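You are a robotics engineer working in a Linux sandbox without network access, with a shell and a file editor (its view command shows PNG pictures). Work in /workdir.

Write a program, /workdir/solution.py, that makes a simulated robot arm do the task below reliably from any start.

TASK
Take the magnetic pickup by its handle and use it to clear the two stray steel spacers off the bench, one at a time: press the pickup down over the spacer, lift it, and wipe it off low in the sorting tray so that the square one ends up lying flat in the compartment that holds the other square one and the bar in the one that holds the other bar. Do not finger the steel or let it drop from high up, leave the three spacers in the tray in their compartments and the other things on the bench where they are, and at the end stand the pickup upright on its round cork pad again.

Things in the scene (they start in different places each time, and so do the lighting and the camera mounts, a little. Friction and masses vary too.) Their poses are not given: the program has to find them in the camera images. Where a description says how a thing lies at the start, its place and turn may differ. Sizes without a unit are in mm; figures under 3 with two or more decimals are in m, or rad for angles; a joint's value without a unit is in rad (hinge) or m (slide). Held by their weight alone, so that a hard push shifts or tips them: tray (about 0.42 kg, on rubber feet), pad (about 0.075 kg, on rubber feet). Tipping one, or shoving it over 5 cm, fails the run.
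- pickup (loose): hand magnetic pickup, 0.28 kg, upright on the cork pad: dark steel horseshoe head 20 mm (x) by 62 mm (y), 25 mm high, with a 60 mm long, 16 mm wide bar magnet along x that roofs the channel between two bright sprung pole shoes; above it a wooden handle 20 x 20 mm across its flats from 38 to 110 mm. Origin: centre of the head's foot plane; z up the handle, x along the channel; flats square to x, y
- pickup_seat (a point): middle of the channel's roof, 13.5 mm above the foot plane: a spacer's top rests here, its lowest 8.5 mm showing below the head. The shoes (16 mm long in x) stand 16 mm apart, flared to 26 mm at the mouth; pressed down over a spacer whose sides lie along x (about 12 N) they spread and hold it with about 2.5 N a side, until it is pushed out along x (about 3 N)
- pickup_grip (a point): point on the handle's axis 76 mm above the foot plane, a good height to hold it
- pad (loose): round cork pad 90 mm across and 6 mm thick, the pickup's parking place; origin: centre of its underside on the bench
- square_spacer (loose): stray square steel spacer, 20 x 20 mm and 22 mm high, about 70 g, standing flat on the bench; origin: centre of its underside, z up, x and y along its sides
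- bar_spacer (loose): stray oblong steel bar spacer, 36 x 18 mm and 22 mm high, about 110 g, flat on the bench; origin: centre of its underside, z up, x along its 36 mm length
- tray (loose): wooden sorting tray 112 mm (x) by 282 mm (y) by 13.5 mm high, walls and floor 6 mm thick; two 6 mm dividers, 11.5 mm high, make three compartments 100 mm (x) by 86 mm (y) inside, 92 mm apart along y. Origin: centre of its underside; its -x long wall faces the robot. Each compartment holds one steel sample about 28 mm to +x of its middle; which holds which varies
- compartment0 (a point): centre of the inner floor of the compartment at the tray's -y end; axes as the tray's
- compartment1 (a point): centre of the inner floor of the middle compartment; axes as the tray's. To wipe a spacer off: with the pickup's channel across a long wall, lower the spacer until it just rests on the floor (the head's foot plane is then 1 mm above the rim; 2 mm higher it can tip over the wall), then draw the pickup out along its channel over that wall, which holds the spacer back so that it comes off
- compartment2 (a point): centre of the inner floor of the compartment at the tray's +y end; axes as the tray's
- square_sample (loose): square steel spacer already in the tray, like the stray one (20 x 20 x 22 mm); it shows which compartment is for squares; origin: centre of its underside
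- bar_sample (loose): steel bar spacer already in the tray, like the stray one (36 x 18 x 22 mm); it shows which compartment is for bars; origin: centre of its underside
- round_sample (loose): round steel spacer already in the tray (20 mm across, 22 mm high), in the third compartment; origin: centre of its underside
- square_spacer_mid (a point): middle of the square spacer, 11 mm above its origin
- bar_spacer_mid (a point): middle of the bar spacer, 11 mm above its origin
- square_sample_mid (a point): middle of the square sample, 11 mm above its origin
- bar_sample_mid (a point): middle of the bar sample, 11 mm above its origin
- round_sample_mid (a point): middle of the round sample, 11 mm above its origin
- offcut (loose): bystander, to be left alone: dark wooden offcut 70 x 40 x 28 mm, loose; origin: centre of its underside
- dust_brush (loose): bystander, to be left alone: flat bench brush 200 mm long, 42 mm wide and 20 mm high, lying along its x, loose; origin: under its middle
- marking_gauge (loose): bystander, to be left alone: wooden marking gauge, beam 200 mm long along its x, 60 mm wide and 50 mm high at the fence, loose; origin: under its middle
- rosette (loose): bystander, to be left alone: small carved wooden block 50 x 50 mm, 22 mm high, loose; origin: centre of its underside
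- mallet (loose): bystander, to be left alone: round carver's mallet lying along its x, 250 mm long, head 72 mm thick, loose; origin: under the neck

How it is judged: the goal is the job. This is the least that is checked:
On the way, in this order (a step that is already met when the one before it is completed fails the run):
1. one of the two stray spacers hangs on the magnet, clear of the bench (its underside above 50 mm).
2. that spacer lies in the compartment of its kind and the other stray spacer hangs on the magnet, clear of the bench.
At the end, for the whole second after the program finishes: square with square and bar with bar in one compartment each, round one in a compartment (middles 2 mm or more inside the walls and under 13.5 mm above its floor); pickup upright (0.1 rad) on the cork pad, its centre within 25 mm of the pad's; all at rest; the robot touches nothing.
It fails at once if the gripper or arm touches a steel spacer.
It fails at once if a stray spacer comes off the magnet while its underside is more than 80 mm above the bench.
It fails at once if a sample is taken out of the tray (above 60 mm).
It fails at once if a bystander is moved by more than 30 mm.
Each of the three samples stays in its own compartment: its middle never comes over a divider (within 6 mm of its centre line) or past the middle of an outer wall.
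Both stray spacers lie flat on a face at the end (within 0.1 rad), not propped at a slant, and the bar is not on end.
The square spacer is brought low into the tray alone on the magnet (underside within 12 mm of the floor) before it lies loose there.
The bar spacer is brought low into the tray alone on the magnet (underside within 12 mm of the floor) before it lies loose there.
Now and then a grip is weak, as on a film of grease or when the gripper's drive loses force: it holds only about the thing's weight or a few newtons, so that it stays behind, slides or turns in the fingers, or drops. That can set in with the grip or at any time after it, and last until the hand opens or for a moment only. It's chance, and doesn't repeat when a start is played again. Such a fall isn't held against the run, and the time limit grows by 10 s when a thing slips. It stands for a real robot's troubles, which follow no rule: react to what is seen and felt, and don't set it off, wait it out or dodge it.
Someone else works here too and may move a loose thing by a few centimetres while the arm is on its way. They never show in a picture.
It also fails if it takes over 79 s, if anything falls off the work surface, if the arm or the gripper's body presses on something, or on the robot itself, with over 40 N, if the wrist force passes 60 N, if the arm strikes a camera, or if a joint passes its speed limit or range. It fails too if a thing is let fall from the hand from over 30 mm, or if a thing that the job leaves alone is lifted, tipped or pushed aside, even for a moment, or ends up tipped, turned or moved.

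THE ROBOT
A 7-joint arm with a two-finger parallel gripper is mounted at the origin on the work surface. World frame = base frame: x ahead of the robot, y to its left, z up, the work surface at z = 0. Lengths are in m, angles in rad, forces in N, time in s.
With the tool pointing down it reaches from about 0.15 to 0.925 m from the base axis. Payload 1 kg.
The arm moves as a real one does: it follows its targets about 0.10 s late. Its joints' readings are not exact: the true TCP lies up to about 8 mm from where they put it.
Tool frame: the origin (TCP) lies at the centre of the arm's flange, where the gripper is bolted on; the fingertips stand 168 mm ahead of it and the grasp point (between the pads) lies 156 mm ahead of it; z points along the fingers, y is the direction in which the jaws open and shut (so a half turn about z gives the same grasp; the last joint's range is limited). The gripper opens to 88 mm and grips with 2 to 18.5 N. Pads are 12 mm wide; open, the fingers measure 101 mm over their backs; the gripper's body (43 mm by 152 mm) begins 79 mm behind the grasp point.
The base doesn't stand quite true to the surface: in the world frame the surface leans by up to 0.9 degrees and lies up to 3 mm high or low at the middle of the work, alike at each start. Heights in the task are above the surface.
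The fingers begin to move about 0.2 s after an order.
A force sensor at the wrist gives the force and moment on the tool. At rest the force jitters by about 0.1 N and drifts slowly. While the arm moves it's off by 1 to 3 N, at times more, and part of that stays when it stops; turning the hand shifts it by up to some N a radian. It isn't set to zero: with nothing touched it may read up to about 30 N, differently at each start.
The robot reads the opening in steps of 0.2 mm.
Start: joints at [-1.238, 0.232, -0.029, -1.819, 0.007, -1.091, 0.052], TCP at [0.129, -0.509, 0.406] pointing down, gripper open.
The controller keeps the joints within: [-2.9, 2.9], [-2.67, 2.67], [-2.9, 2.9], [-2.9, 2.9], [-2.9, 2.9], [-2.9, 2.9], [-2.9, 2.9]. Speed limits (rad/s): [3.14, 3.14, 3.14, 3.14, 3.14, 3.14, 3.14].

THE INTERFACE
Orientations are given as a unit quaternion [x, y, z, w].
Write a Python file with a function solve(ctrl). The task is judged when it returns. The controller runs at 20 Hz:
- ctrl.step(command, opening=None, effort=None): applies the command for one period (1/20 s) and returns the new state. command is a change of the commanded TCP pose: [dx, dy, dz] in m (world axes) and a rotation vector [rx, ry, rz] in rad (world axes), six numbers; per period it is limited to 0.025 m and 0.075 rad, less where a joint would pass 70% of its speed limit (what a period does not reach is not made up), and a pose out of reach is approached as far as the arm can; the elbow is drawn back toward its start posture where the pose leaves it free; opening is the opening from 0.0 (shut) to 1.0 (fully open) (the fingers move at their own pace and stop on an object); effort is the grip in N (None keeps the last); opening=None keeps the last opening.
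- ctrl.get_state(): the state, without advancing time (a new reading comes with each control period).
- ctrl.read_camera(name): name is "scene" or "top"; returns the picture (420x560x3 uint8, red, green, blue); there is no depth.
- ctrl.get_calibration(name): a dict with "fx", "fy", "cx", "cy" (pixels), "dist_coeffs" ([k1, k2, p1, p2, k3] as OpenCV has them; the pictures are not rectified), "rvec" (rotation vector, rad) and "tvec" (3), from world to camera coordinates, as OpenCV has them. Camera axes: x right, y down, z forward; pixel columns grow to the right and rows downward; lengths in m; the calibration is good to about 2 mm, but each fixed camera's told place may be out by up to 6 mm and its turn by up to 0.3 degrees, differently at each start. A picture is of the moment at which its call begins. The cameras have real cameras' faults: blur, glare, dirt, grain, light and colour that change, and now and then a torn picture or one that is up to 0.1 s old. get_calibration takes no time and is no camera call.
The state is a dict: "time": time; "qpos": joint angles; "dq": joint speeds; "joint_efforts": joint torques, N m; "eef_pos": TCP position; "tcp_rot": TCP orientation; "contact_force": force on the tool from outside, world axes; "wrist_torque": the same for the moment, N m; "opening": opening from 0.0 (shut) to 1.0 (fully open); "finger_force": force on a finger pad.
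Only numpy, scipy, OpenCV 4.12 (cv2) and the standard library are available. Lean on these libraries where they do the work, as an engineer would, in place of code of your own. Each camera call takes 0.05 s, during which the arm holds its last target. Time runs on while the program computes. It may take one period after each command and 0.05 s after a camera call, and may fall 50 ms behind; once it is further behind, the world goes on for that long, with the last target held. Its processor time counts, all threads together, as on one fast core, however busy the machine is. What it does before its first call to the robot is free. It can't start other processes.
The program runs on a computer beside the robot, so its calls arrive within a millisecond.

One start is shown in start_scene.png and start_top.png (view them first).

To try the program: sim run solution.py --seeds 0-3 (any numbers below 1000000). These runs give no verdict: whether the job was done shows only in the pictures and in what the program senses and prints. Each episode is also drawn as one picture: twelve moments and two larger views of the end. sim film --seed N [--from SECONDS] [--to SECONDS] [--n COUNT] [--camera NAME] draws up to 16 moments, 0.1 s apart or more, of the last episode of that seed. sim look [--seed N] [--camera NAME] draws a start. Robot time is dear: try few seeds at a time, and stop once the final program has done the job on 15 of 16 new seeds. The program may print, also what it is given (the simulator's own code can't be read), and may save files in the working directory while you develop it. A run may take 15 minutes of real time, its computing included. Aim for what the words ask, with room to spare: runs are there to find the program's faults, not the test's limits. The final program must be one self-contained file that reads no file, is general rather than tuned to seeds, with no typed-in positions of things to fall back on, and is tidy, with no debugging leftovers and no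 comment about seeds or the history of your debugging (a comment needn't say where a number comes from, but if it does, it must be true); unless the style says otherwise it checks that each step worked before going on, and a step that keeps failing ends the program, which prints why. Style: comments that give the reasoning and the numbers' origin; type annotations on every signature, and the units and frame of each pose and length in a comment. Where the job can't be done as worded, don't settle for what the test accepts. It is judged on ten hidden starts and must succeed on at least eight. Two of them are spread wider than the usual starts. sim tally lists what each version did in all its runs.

View /workdir/start_scene.png

View /workdir/start_top.png

```bash
cd /workdir; ls -la; sim --help; sim run --help; sim look --help; sim film --help; nproc; python3 -c "import cv2,scipy,numpy;print(cv2.__version__,scipy.__version__,numpy.__version__)"; pip list 2>/dev/null
```

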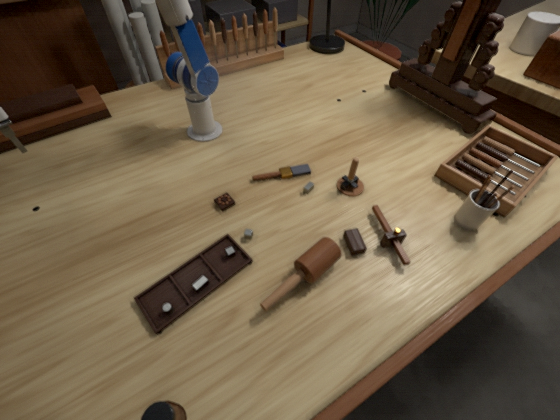

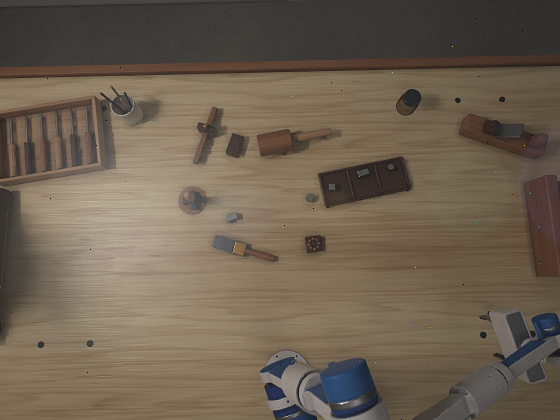

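```text
total 656
drwxr-xr-x  3 agent agent   4096 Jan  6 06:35 .
drwxr-xr-x 23 root  root    4096 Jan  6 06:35 ..
drwxr-xr-x  2 agent agent   4096 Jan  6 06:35 pics
-rw-r--r--  1 agent agent 343934 Jan  1  1970 start_scene.png
-rw-r--r--  1 agent agent 312796 Jan  1  1970 start_top.png
usage: sim [-h] {run,look,film,tally} ...

positional arguments:
  {run,look,film,tally}

options:
  -h, --help            show this help message and exit
usage: sim run [-h] [--seeds SEEDS] [--film] program

positional arguments:
  program

options:
  -h, --help     show this help message and exit
  --seeds SEEDS
  --film
usage: sim look [-h] [--seed SEED] [--camera CAMERA]

options:
  -h, --help       show this help message and exit
  --seed SEED
  --camera CAMERA
usage: sim film [-h] [--seed SEED] [--from START] [--to STOP] [--n N]
                [--camera CAMERA]

options:
  -h, --help       show this help message and exit
  --seed SEED
  --from START
  --to STOP
  --n N
  --camera CAMERA
4
4.12.0 1.16.1 2.3.5
```

```bash
cd /workdir; mkdir -p data; cat > cap.py <<'E'
import numpy as np, pickle, os, time
def solve(ctrl):
    d={'cal':{n:ctrl.get_calibration(n) for n in('scene','top')},'st':ctrl.get_state()}
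    d['img']={n:[] for n in('scene','top')}
    for i in range(5):
        for n in('scene','top'): d['img'][n].append(ctrl.read_camera(n))
    k=len(os.listdir('/workdir/data'))
    pickle.dump(d,open('/workdir/data/c%d_%d.pkl'%(k,os.getpid()),'wb'))
    print(d['cal'],d['st'])
E
time sim run cap.py --seeds 0-3; ls data pics; sim look --seed 5; sim tally
```

```text
seed 0: ran (1.8 s)
  peaks (forces smoothed over 0.04 s; joint_speed as a share of its limit): {'wrist_N': 0.01, 'joint_speed': 0.0}
  printed:
    {'scene': {'fx': 288.98333333333335, 'fy': 288.98333333333335, 'cx': 279.5, 'cy': 209.5, 'dist_coeffs': array([-0.0033,  0.0014,  0.    ,  0.    ,  0.    ]), 'rvec': array([ 2.22226256,  1.2160769 , -0.41541005]), 'tvec': array([-0.30810883, -0.32138525,  1.15000358])}, 'top': {'fx': 428.39124999999996, 'fy': 428.39124999999996, 'cx': 276.79625000000004, 'cy': 189.97875, 'dist_coeffs': array([0., 0., 0., 0., 0.]), 'rvec': array([ 2.09122938, -2.14062133,  0.22236545]), 'tvec': array([0.00936892, 0.57209969, 1.28456692])}} {'time': 0.0, 'qpos': array([-1.2385181 ,  0.23217514, -0.02859529, -1.82029791,  0.00758869,
           -1.09071254,  0.05213212]), 'dq': array([-3.58439743e-03, -1.49037910e-03, -2.81881029e-03, -4.41296061e-06,
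            1.55267978e-03,  5.46103525e-03,  4.30518062e-04]), 'joint_efforts': array([-4.28242180e-03, -1.12197970e+01, -3.82381517e-01,  5.77871646e+00,
           -2.19512400e-01,  2.27634508e-03,  1.31129502e-02]), 'eef_pos': array([ 0.12930021, -0.50866801,  0.4052799 ]), 'tcp_rot': array([ 7.89380503e-01, -6.13903788e-01, -5.69170821e-04, -4.86329950e-04]), 'contact_force': array([ 2.94707834,  5.50145438, -9.20454872]), 'wrist_torque': array([ 0.18412259, -0.014192  ,  0.04848782]), 'finger_force': 0.0, 'opening': 0.9997957330912391}
seed 1: ran (1.8 s)
  peaks (forces smoothed over 0.04 s; joint_speed as a share of its limit): {'wrist_N': 0.01, 'joint_speed': 0.0}
  printed:
    {'scene': {'fx': 288.98333333333335, 'fy': 288.98333333333335, 'cx': 279.5, 'cy': 209.5, 'dist_coeffs': array([-0.0033,  0.0014,  0.    ,  0.    ,  0.    ]), 'rvec': array([ 2.20375452,  1.1467669 , -0.41509556]), 'tvec': array([-0.33646607, -0.29541999,  1.13324598])}, 'top': {'fx': 428.39124999999996, 'fy': 428.39124999999996, 'cx': 276.79625000000004, 'cy': 189.97875, 'dist_coeffs': array([0., 0., 0., 0., 0.]), 'rvec': array([ 2.06875791, -2.15007204,  0.22302744]), 'tvec': array([0.03374959, 0.56732564, 1.30483959])}} {'time': 0.0, 'qpos': array([-1.23849753,  0.23219399, -0.02862397, -1.82031838,  0.0075945 ,
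           -1.09065813,  0.05209147]), 'dq': array([-0.00308022, -0.00020995,  0.00375918,  0.00297828,  0.00198547,
            0.00284396,  0.0014183 ]), 'joint_efforts': array([-2.36860721e-03, -1.12055564e+01, -3.75535543e-01,  5.79566830e+00,
           -2.06827056e-01,  7.74573245e-03,  1.28899807e-02]), 'eef_pos': array([ 0.12929845, -0.50866946,  0.40526225]), 'tcp_rot': array([ 7.89389861e-01, -6.13891764e-01, -5.63488142e-04, -4.81104135e-04]), 'contact_force': array([ 0.77427175, -5.3607927 , -2.37664974]), 'wrist_torque': array([ 0.01490965, -0.01375582,  0.01814479]), 'finger_force': 0.0, 'opening': 0.9997957330912391}
seed 2: ran (1.8 s)
  peaks (forces smoothed over 0.04 s; joint_speed as a share of its limit): {'wrist_N': 0.01, 'joint_speed': 0.0}
  printed:
    {'scene': {'fx': 288.98333333333335, 'fy': 288.98333333333335, 'cx': 279.5, 'cy': 209.5, 'dist_coeffs': array([-0.0033,  0.0014,  0.    ,  0.    ,  0.    ]), 'rvec': array([ 2.21876156,  1.23298322, -0.44235018]), 'tvec': array([-0.2941919 , -0.34021743,  1.15465979])}, 'top': {'fx': 428.39124999999996, 'fy': 428.39124999999996, 'cx': 276.79625000000004, 'cy': 189.97875, 'dist_coeffs': array([0., 0., 0., 0., 0.]), 'rvec': array([ 2.01922842, -2.21377424,  0.23974201]), 'tvec': array([0.05076897, 0.57390827, 1.30986608])}} {'time': 0.0, 'qpos': array([-1.23846984,  0.23219469, -0.02861074, -1.82029983,  0.00757212,
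           -1.09064163,  0.05210517]), 'dq': array([ 0.00201267,  0.00116569,  0.00210281, -0.00251797,  0.00155985,
            0.00108473,  0.00035252]), 'joint_efforts': array([-4.53932764e-03, -1.12186277e+01, -3.96819243e-01,  5.77856113e+00,
           -2.15611037e-01,  3.24283420e-03, -2.29050813e-03]), 'eef_pos': array([ 0.12931921, -0.50867408,  0.40526978]), 'tcp_rot': array([ 7.89401328e-01, -6.13877040e-01, -5.54241737e-04, -4.64420835e-04]), 'contact_force': array([-0.22180119, -1.94734437, -7.92999111]), 'wrist_torque': array([ 0.03677836, -0.11670713,  0.02620732]), 'finger_force': 0.0, 'opening': 0.9997957330912391}
seed 3: ran (1.8 s)
  peaks (forces smoothed over 0.04 s; joint_speed as a share of its limit): {'wrist_N': 0.01, 'joint_speed': 0.0}
  printed:
    {'scene': {'fx': 288.98333333333335, 'fy': 288.98333333333335, 'cx': 279.5, 'cy': 209.5, 'dist_coeffs': array([-0.0033,  0.0014,  0.    ,  0.    ,  0.    ]), 'rvec': array([ 2.21781074,  1.21395324, -0.42875707]), 'tvec': array([-0.30252624, -0.33620218,  1.15727859])}, 'top': {'fx': 428.39124999999996, 'fy': 428.39124999999996, 'cx': 276.79625000000004, 'cy': 189.97875, 'dist_coeffs': array([0., 0., 0., 0., 0.]), 'rvec': array([ 2.15041726, -2.10124554,  0.19145066]), 'tvec': array([0.00882652, 0.55415274, 1.32301048])}} {'time': 0.0, 'qpos': array([-1.23848979,  0.23219099, -0.02863129, -1.82030216,  0.00762218,
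           -1.09066897,  0.05211166]), 'dq': array([ 2.12964934e-04,  1.84615140e-03, -6.43800152e-04, -1.71521380e-03,
           -1.10544175e-04, -1.87095407e-03, -9.70960935e-05]), 'joint_efforts': array([ 9.91859135e-03, -1.12125464e+01, -3.89384383e-01,  5.76555586e+00,
           -2.15981266e-01,  1.15084347e-02,  1.58620545e-02]), 'eef_pos': array([ 0.12930266, -0.50867095,  0.40526972]), 'tcp_rot': array([ 7.89379957e-01, -6.13904503e-01, -5.53456154e-04, -4.88126431e-04]), 'contact_force': array([2.63201351, 0.07137234, 0.40587387]), 'wrist_torque': array([-0.00483661, -0.03741002,  0.01620489]), 'finger_force': 0.0, 'opening': 0.9997957330912391}
4 run
data:
c0_876.pkl
c1_877.pkl
c2_879.pkl
c3_874.pkl

pics:
picture: /workdir/pics/look_1.png
version 1, cap.py: 4 runs, on seeds 0-3; peak wrist force 0 N, highest fall 0 mm, largest shift of a thing to be left alone 0 mm
The program as it stands hasn't run.

real	0m14.534s
user	0m0.048s
sys	0m0.011s
```

```bash
cd /workdir; cat > v.py <<'E'
import pickle,glob,cv2,numpy as np
fs=sorted(glob.glob('data/c*.pkl'))
for k,f in enumerate(fs):
    d=pickle.load(open(f,'rb'))
    t=np.mean(d['img']['top'],0).astype(np.uint8); s=np.mean(d['img']['scene'],0).astype(np.uint8)
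    a=cv2.resize(t[80:300,130:450],None,fx=4,fy=4,interpolation=cv2.INTER_CUBIC)
    b=cv2.resize(s[130:350,110:430],None,fx=4,fy=4,interpolation=cv2.INTER_CUBIC)
    cv2.imwrite(f'pics/v{k}.png',np.vstack([a,b])[...,::-1])
    for n in('scene','top'):
        c=d['cal'][n];R=cv2.Rodrigues(c['rvec'])[0];print(n,-R.T@c['tvec'], np.std(np.array(d['img'][n],float),0).mean())
E
python3 v.py; python3 -c "
import cv2;print(cv2.imread('/workdir/pics/look_1.png').shape)"
```

View /workdir/pics/v0.png

View /workdir/pics/v1.png

View /workdir/pics/look_1.png

```text
scene [ 0.99119803 -0.26579814  0.70051807] 2.0881406170666077
top [0.30658481 0.01684654 1.40115732] 2.26919850054552
scene [ 0.97550716 -0.27805385  0.67513011] 2.121229156719542
top [0.28213746 0.01665858 1.39489236] 3.664780060020167
scene [ 0.99197667 -0.2503639   0.69916822] 1.7105401214194969
top [0.29355691 0.03364002 1.40013929] 5.722632852200483
scene [ 0.97264155 -0.25645039  0.71339287] 9.773654847516802
top [0.29968308 0.00598199 1.37391858] 4.513056464165822
(420, 560, 3)
```

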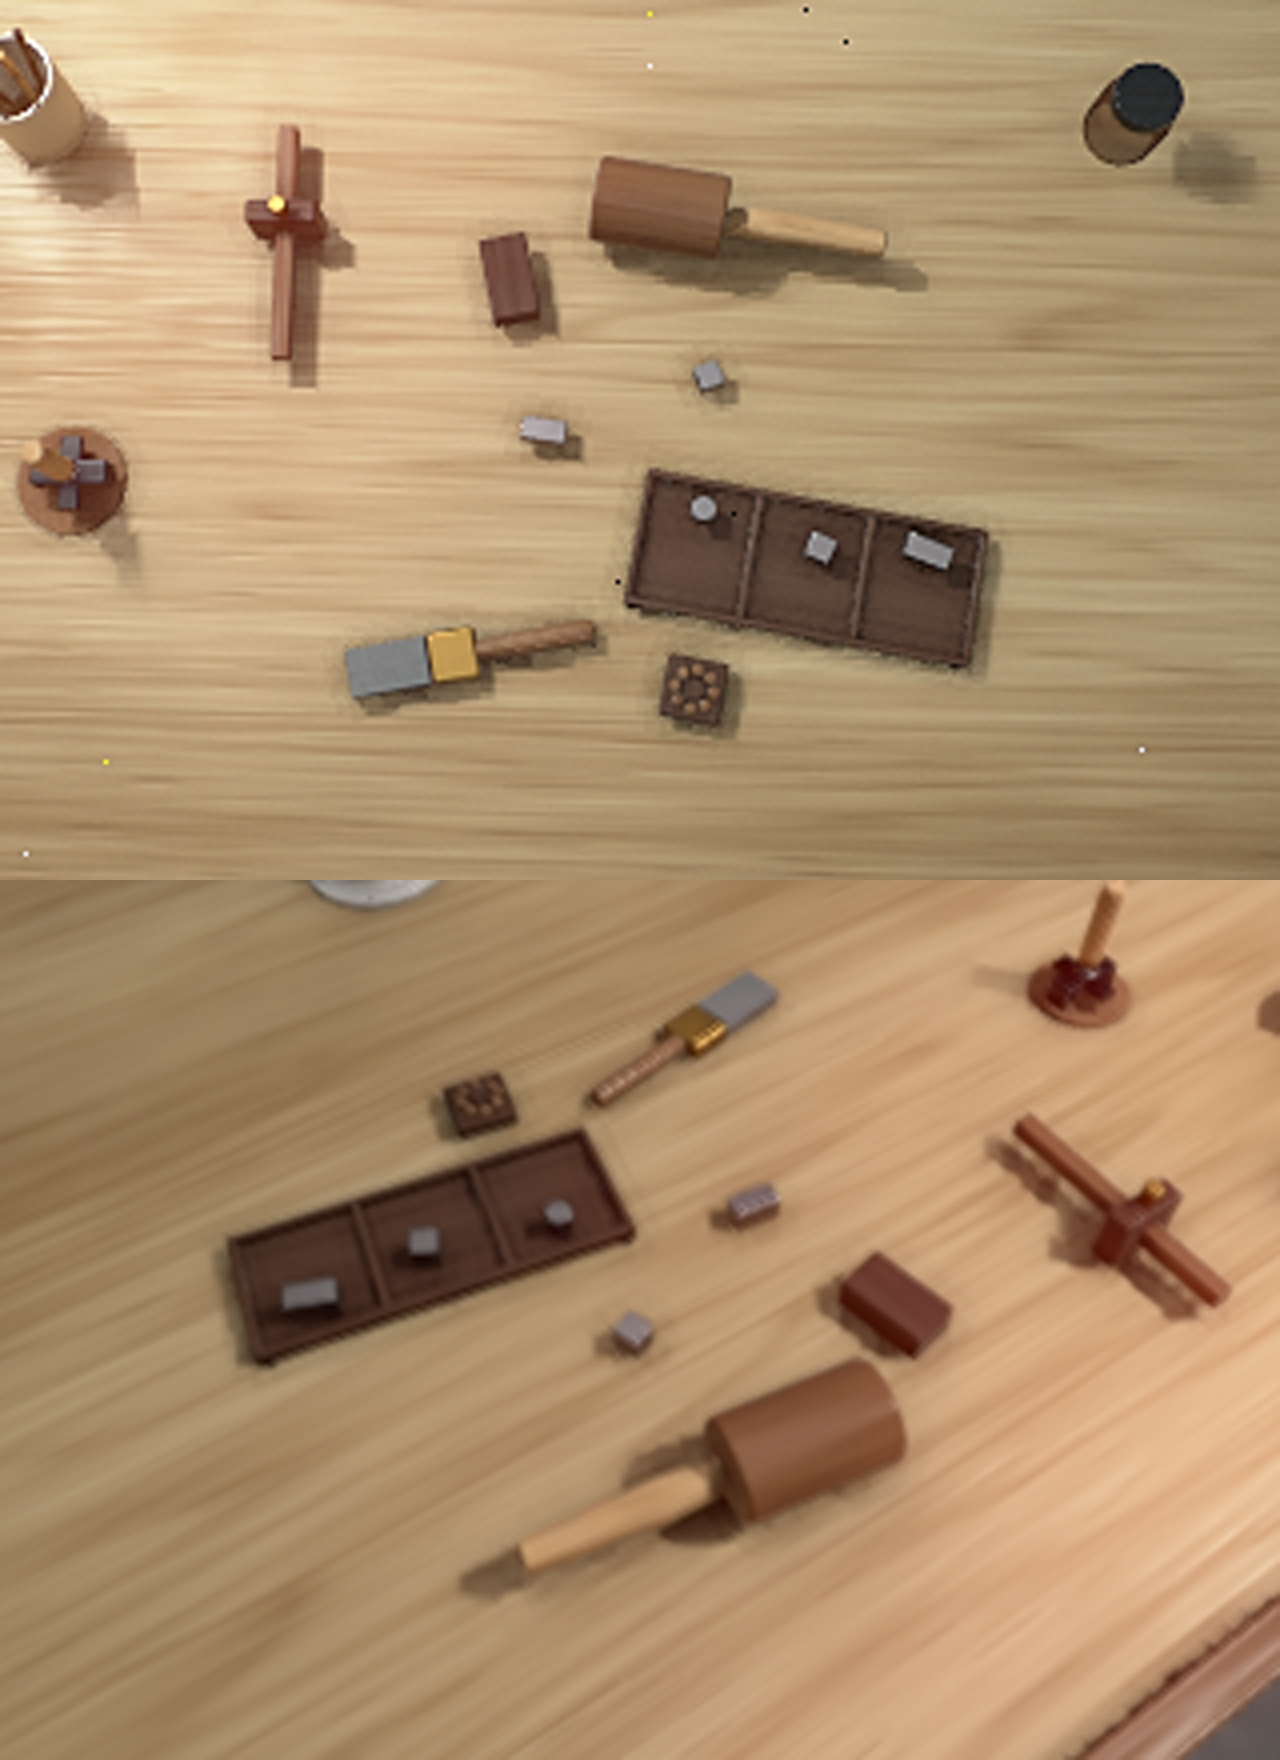

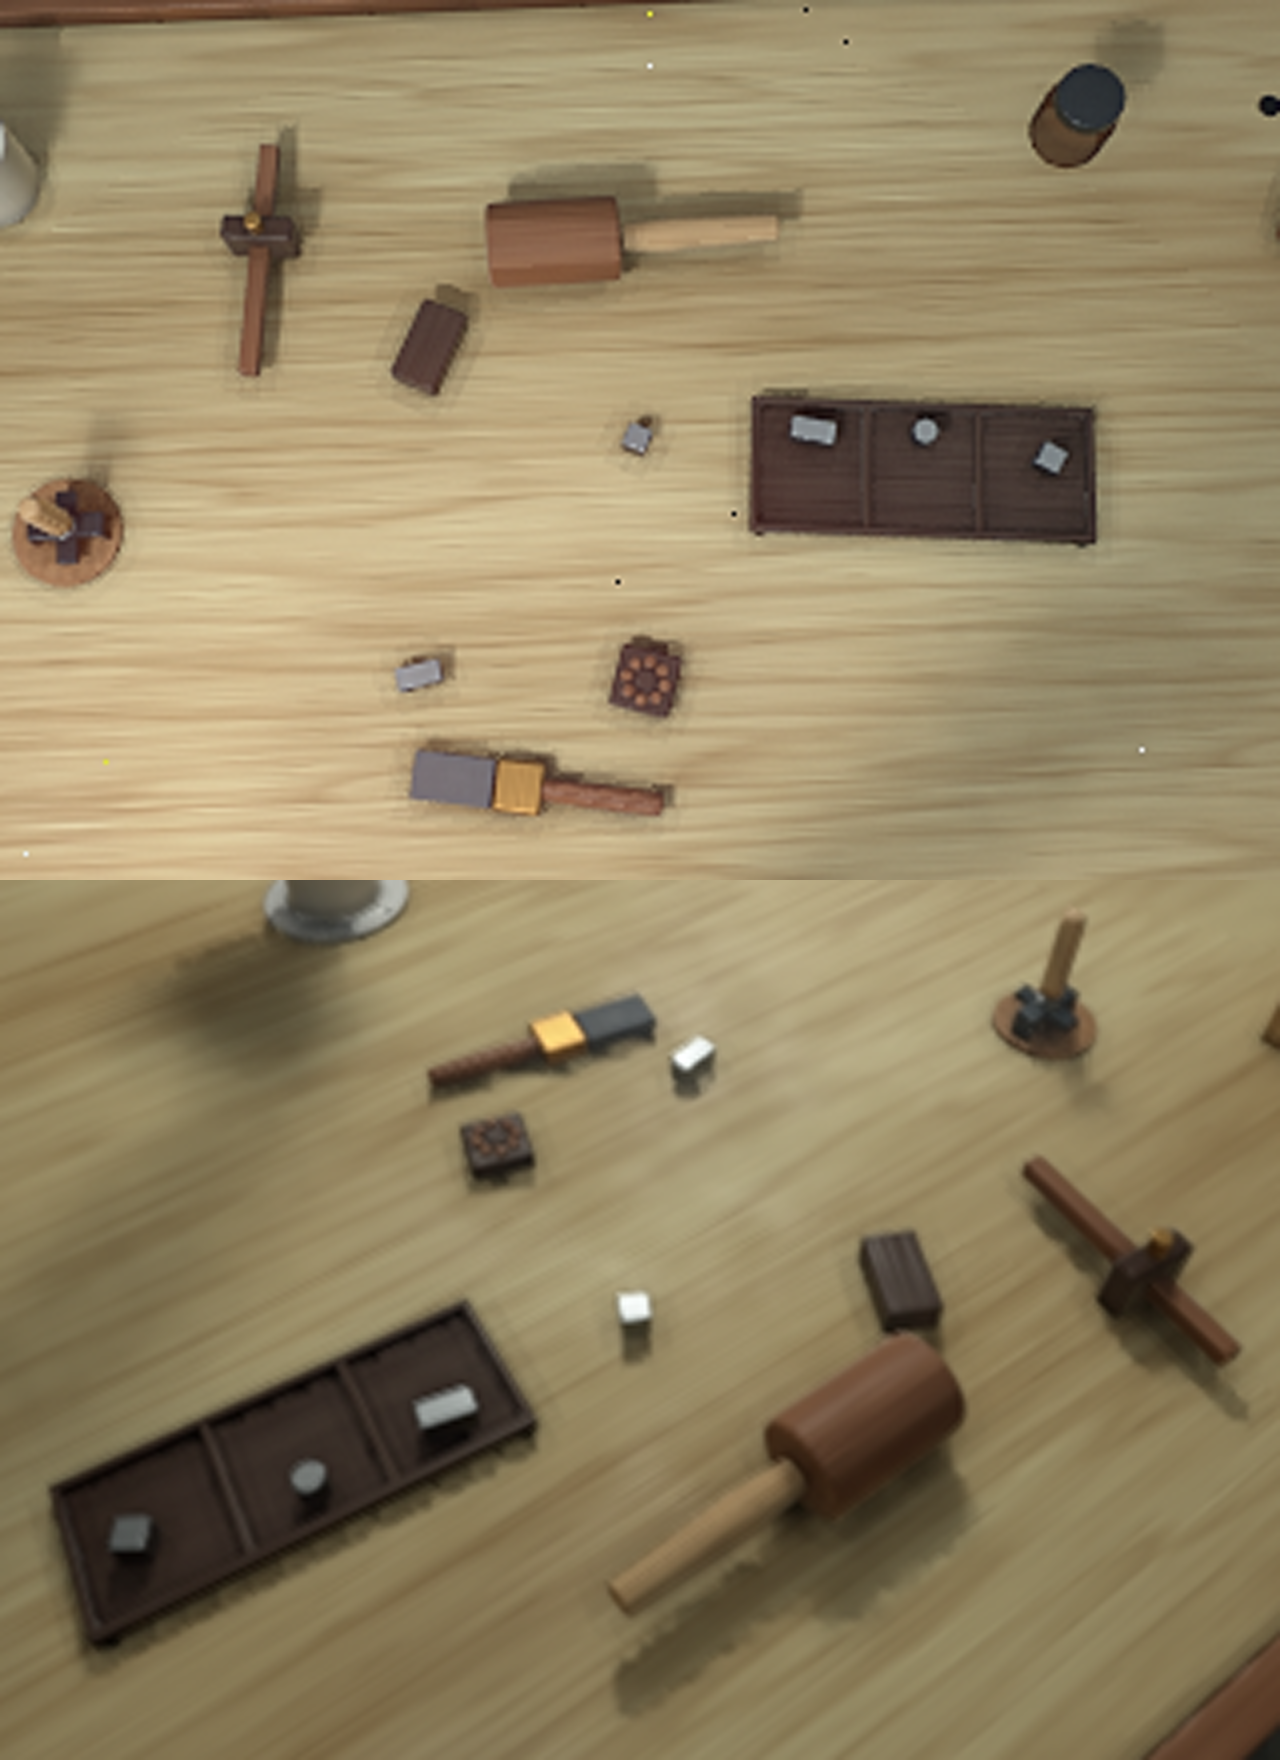

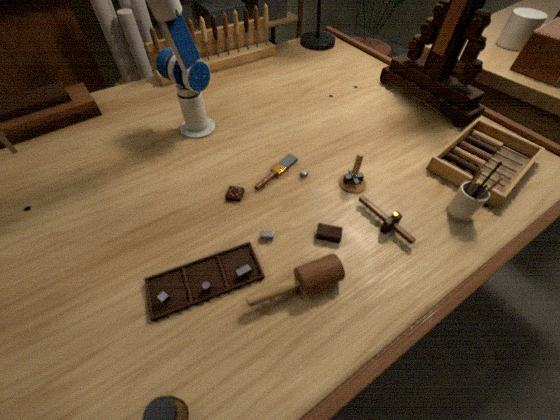

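```bash
cd /workdir; cat > v2.py <<'E'
import pickle,glob,cv2,numpy as np
fs=sorted(glob.glob('data/c*.pkl'))
rows=[]
for k,f in enumerate(fs):
    d=pickle.load(open(f,'rb'))
    rows.append(np.hstack([d['img']['top'][0],d['img']['scene'][0],d['img']['scene'][3]]))
    for n in ('top','scene'): print(k,n,[np.round(i.mean((0,1)),1) for i in d['img'][n]])
cv2.imwrite('pics/all.png',np.vstack(rows)[...,::-1])
rows=[]
for k,(a,b) in enumerate([((147,199),(380,152)),((147,212),(372,158))]):
    d=pickle.load(open(fs[k],'rb'))
    t=np.mean(d['img']['top'],0).astype(np.uint8); s=np.mean(d['img']['scene'],0).astype(np.uint8)
    rows.append(np.hstack([cv2.resize(i[p[1]-28:p[1]+22,p[0]-25:p[0]+25],None,fx=14,fy=14,interpolation=cv2.INTER_CUBIC) for i,p in((t,a),(s,b))]))
cv2.imwrite('pics/pk.png',np.vstack(rows)[...,::-1])
E
python3 v2.py
```

View /workdir/pics/all.png

View /workdir/pics/pk.png

```text
0 top [array([144.8, 125.8,  99.2]), array([148.2, 128.9, 101.7]), array([148.9, 129.6, 102.2]), array([149. , 129.7, 102.3]), array([149.1, 129.8, 102.4])]
0 scene [array([136.4, 110.5,  84.1]), array([136.1, 110.2,  83.9]), array([137. , 111. ,  84.5]), array([136.2, 110.3,  83.9]), array([135.9, 110.1,  83.7])]
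1 top [array([136.8, 123.5,  98.2]), array([140.7, 127.1, 101.2]), array([137.7, 124.3,  98.9]), array([140.7, 127.1, 101.2]), array([147.9, 133.8, 106.7])]
1 scene [array([102.5,  90.8,  66.5]), array([102.2,  90.6,  66.3]), array([103.3,  91.5,  67. ]), array([103.4,  91.6,  67.1]), array([103. ,  91.3,  66.8])]
2 top [array([120.5, 103.6,  77. ]), array([118.4, 101.8,  75.6]), array([118.9, 102.3,  76.1]), array([125. , 107.7,  80.3]), array([128. , 110.3,  82.4])]
2 scene [array([124.3, 101.6,  70. ]), array([124.8, 102.1,  70.3]), array([124.9, 102.2,  70.4]), array([124.6, 101.9,  70.2]), array([124.2, 101.6,  70. ])]
3 top [array([157.2, 139.7, 112.2]), array([153.3, 136.1, 109.2]), array([153.4, 136.2, 109.3]), array([153.4, 136.2, 109.3]), array([165.8, 148.1, 119.1])]
3 scene [array([134.8, 115.5,  86.2]), array([134.3, 115.1,  85.8]), array([132.3, 113.4,  84.5]), array([131.5, 112.6,  83.8]), array([131.9, 112.9,  84.1])]
```

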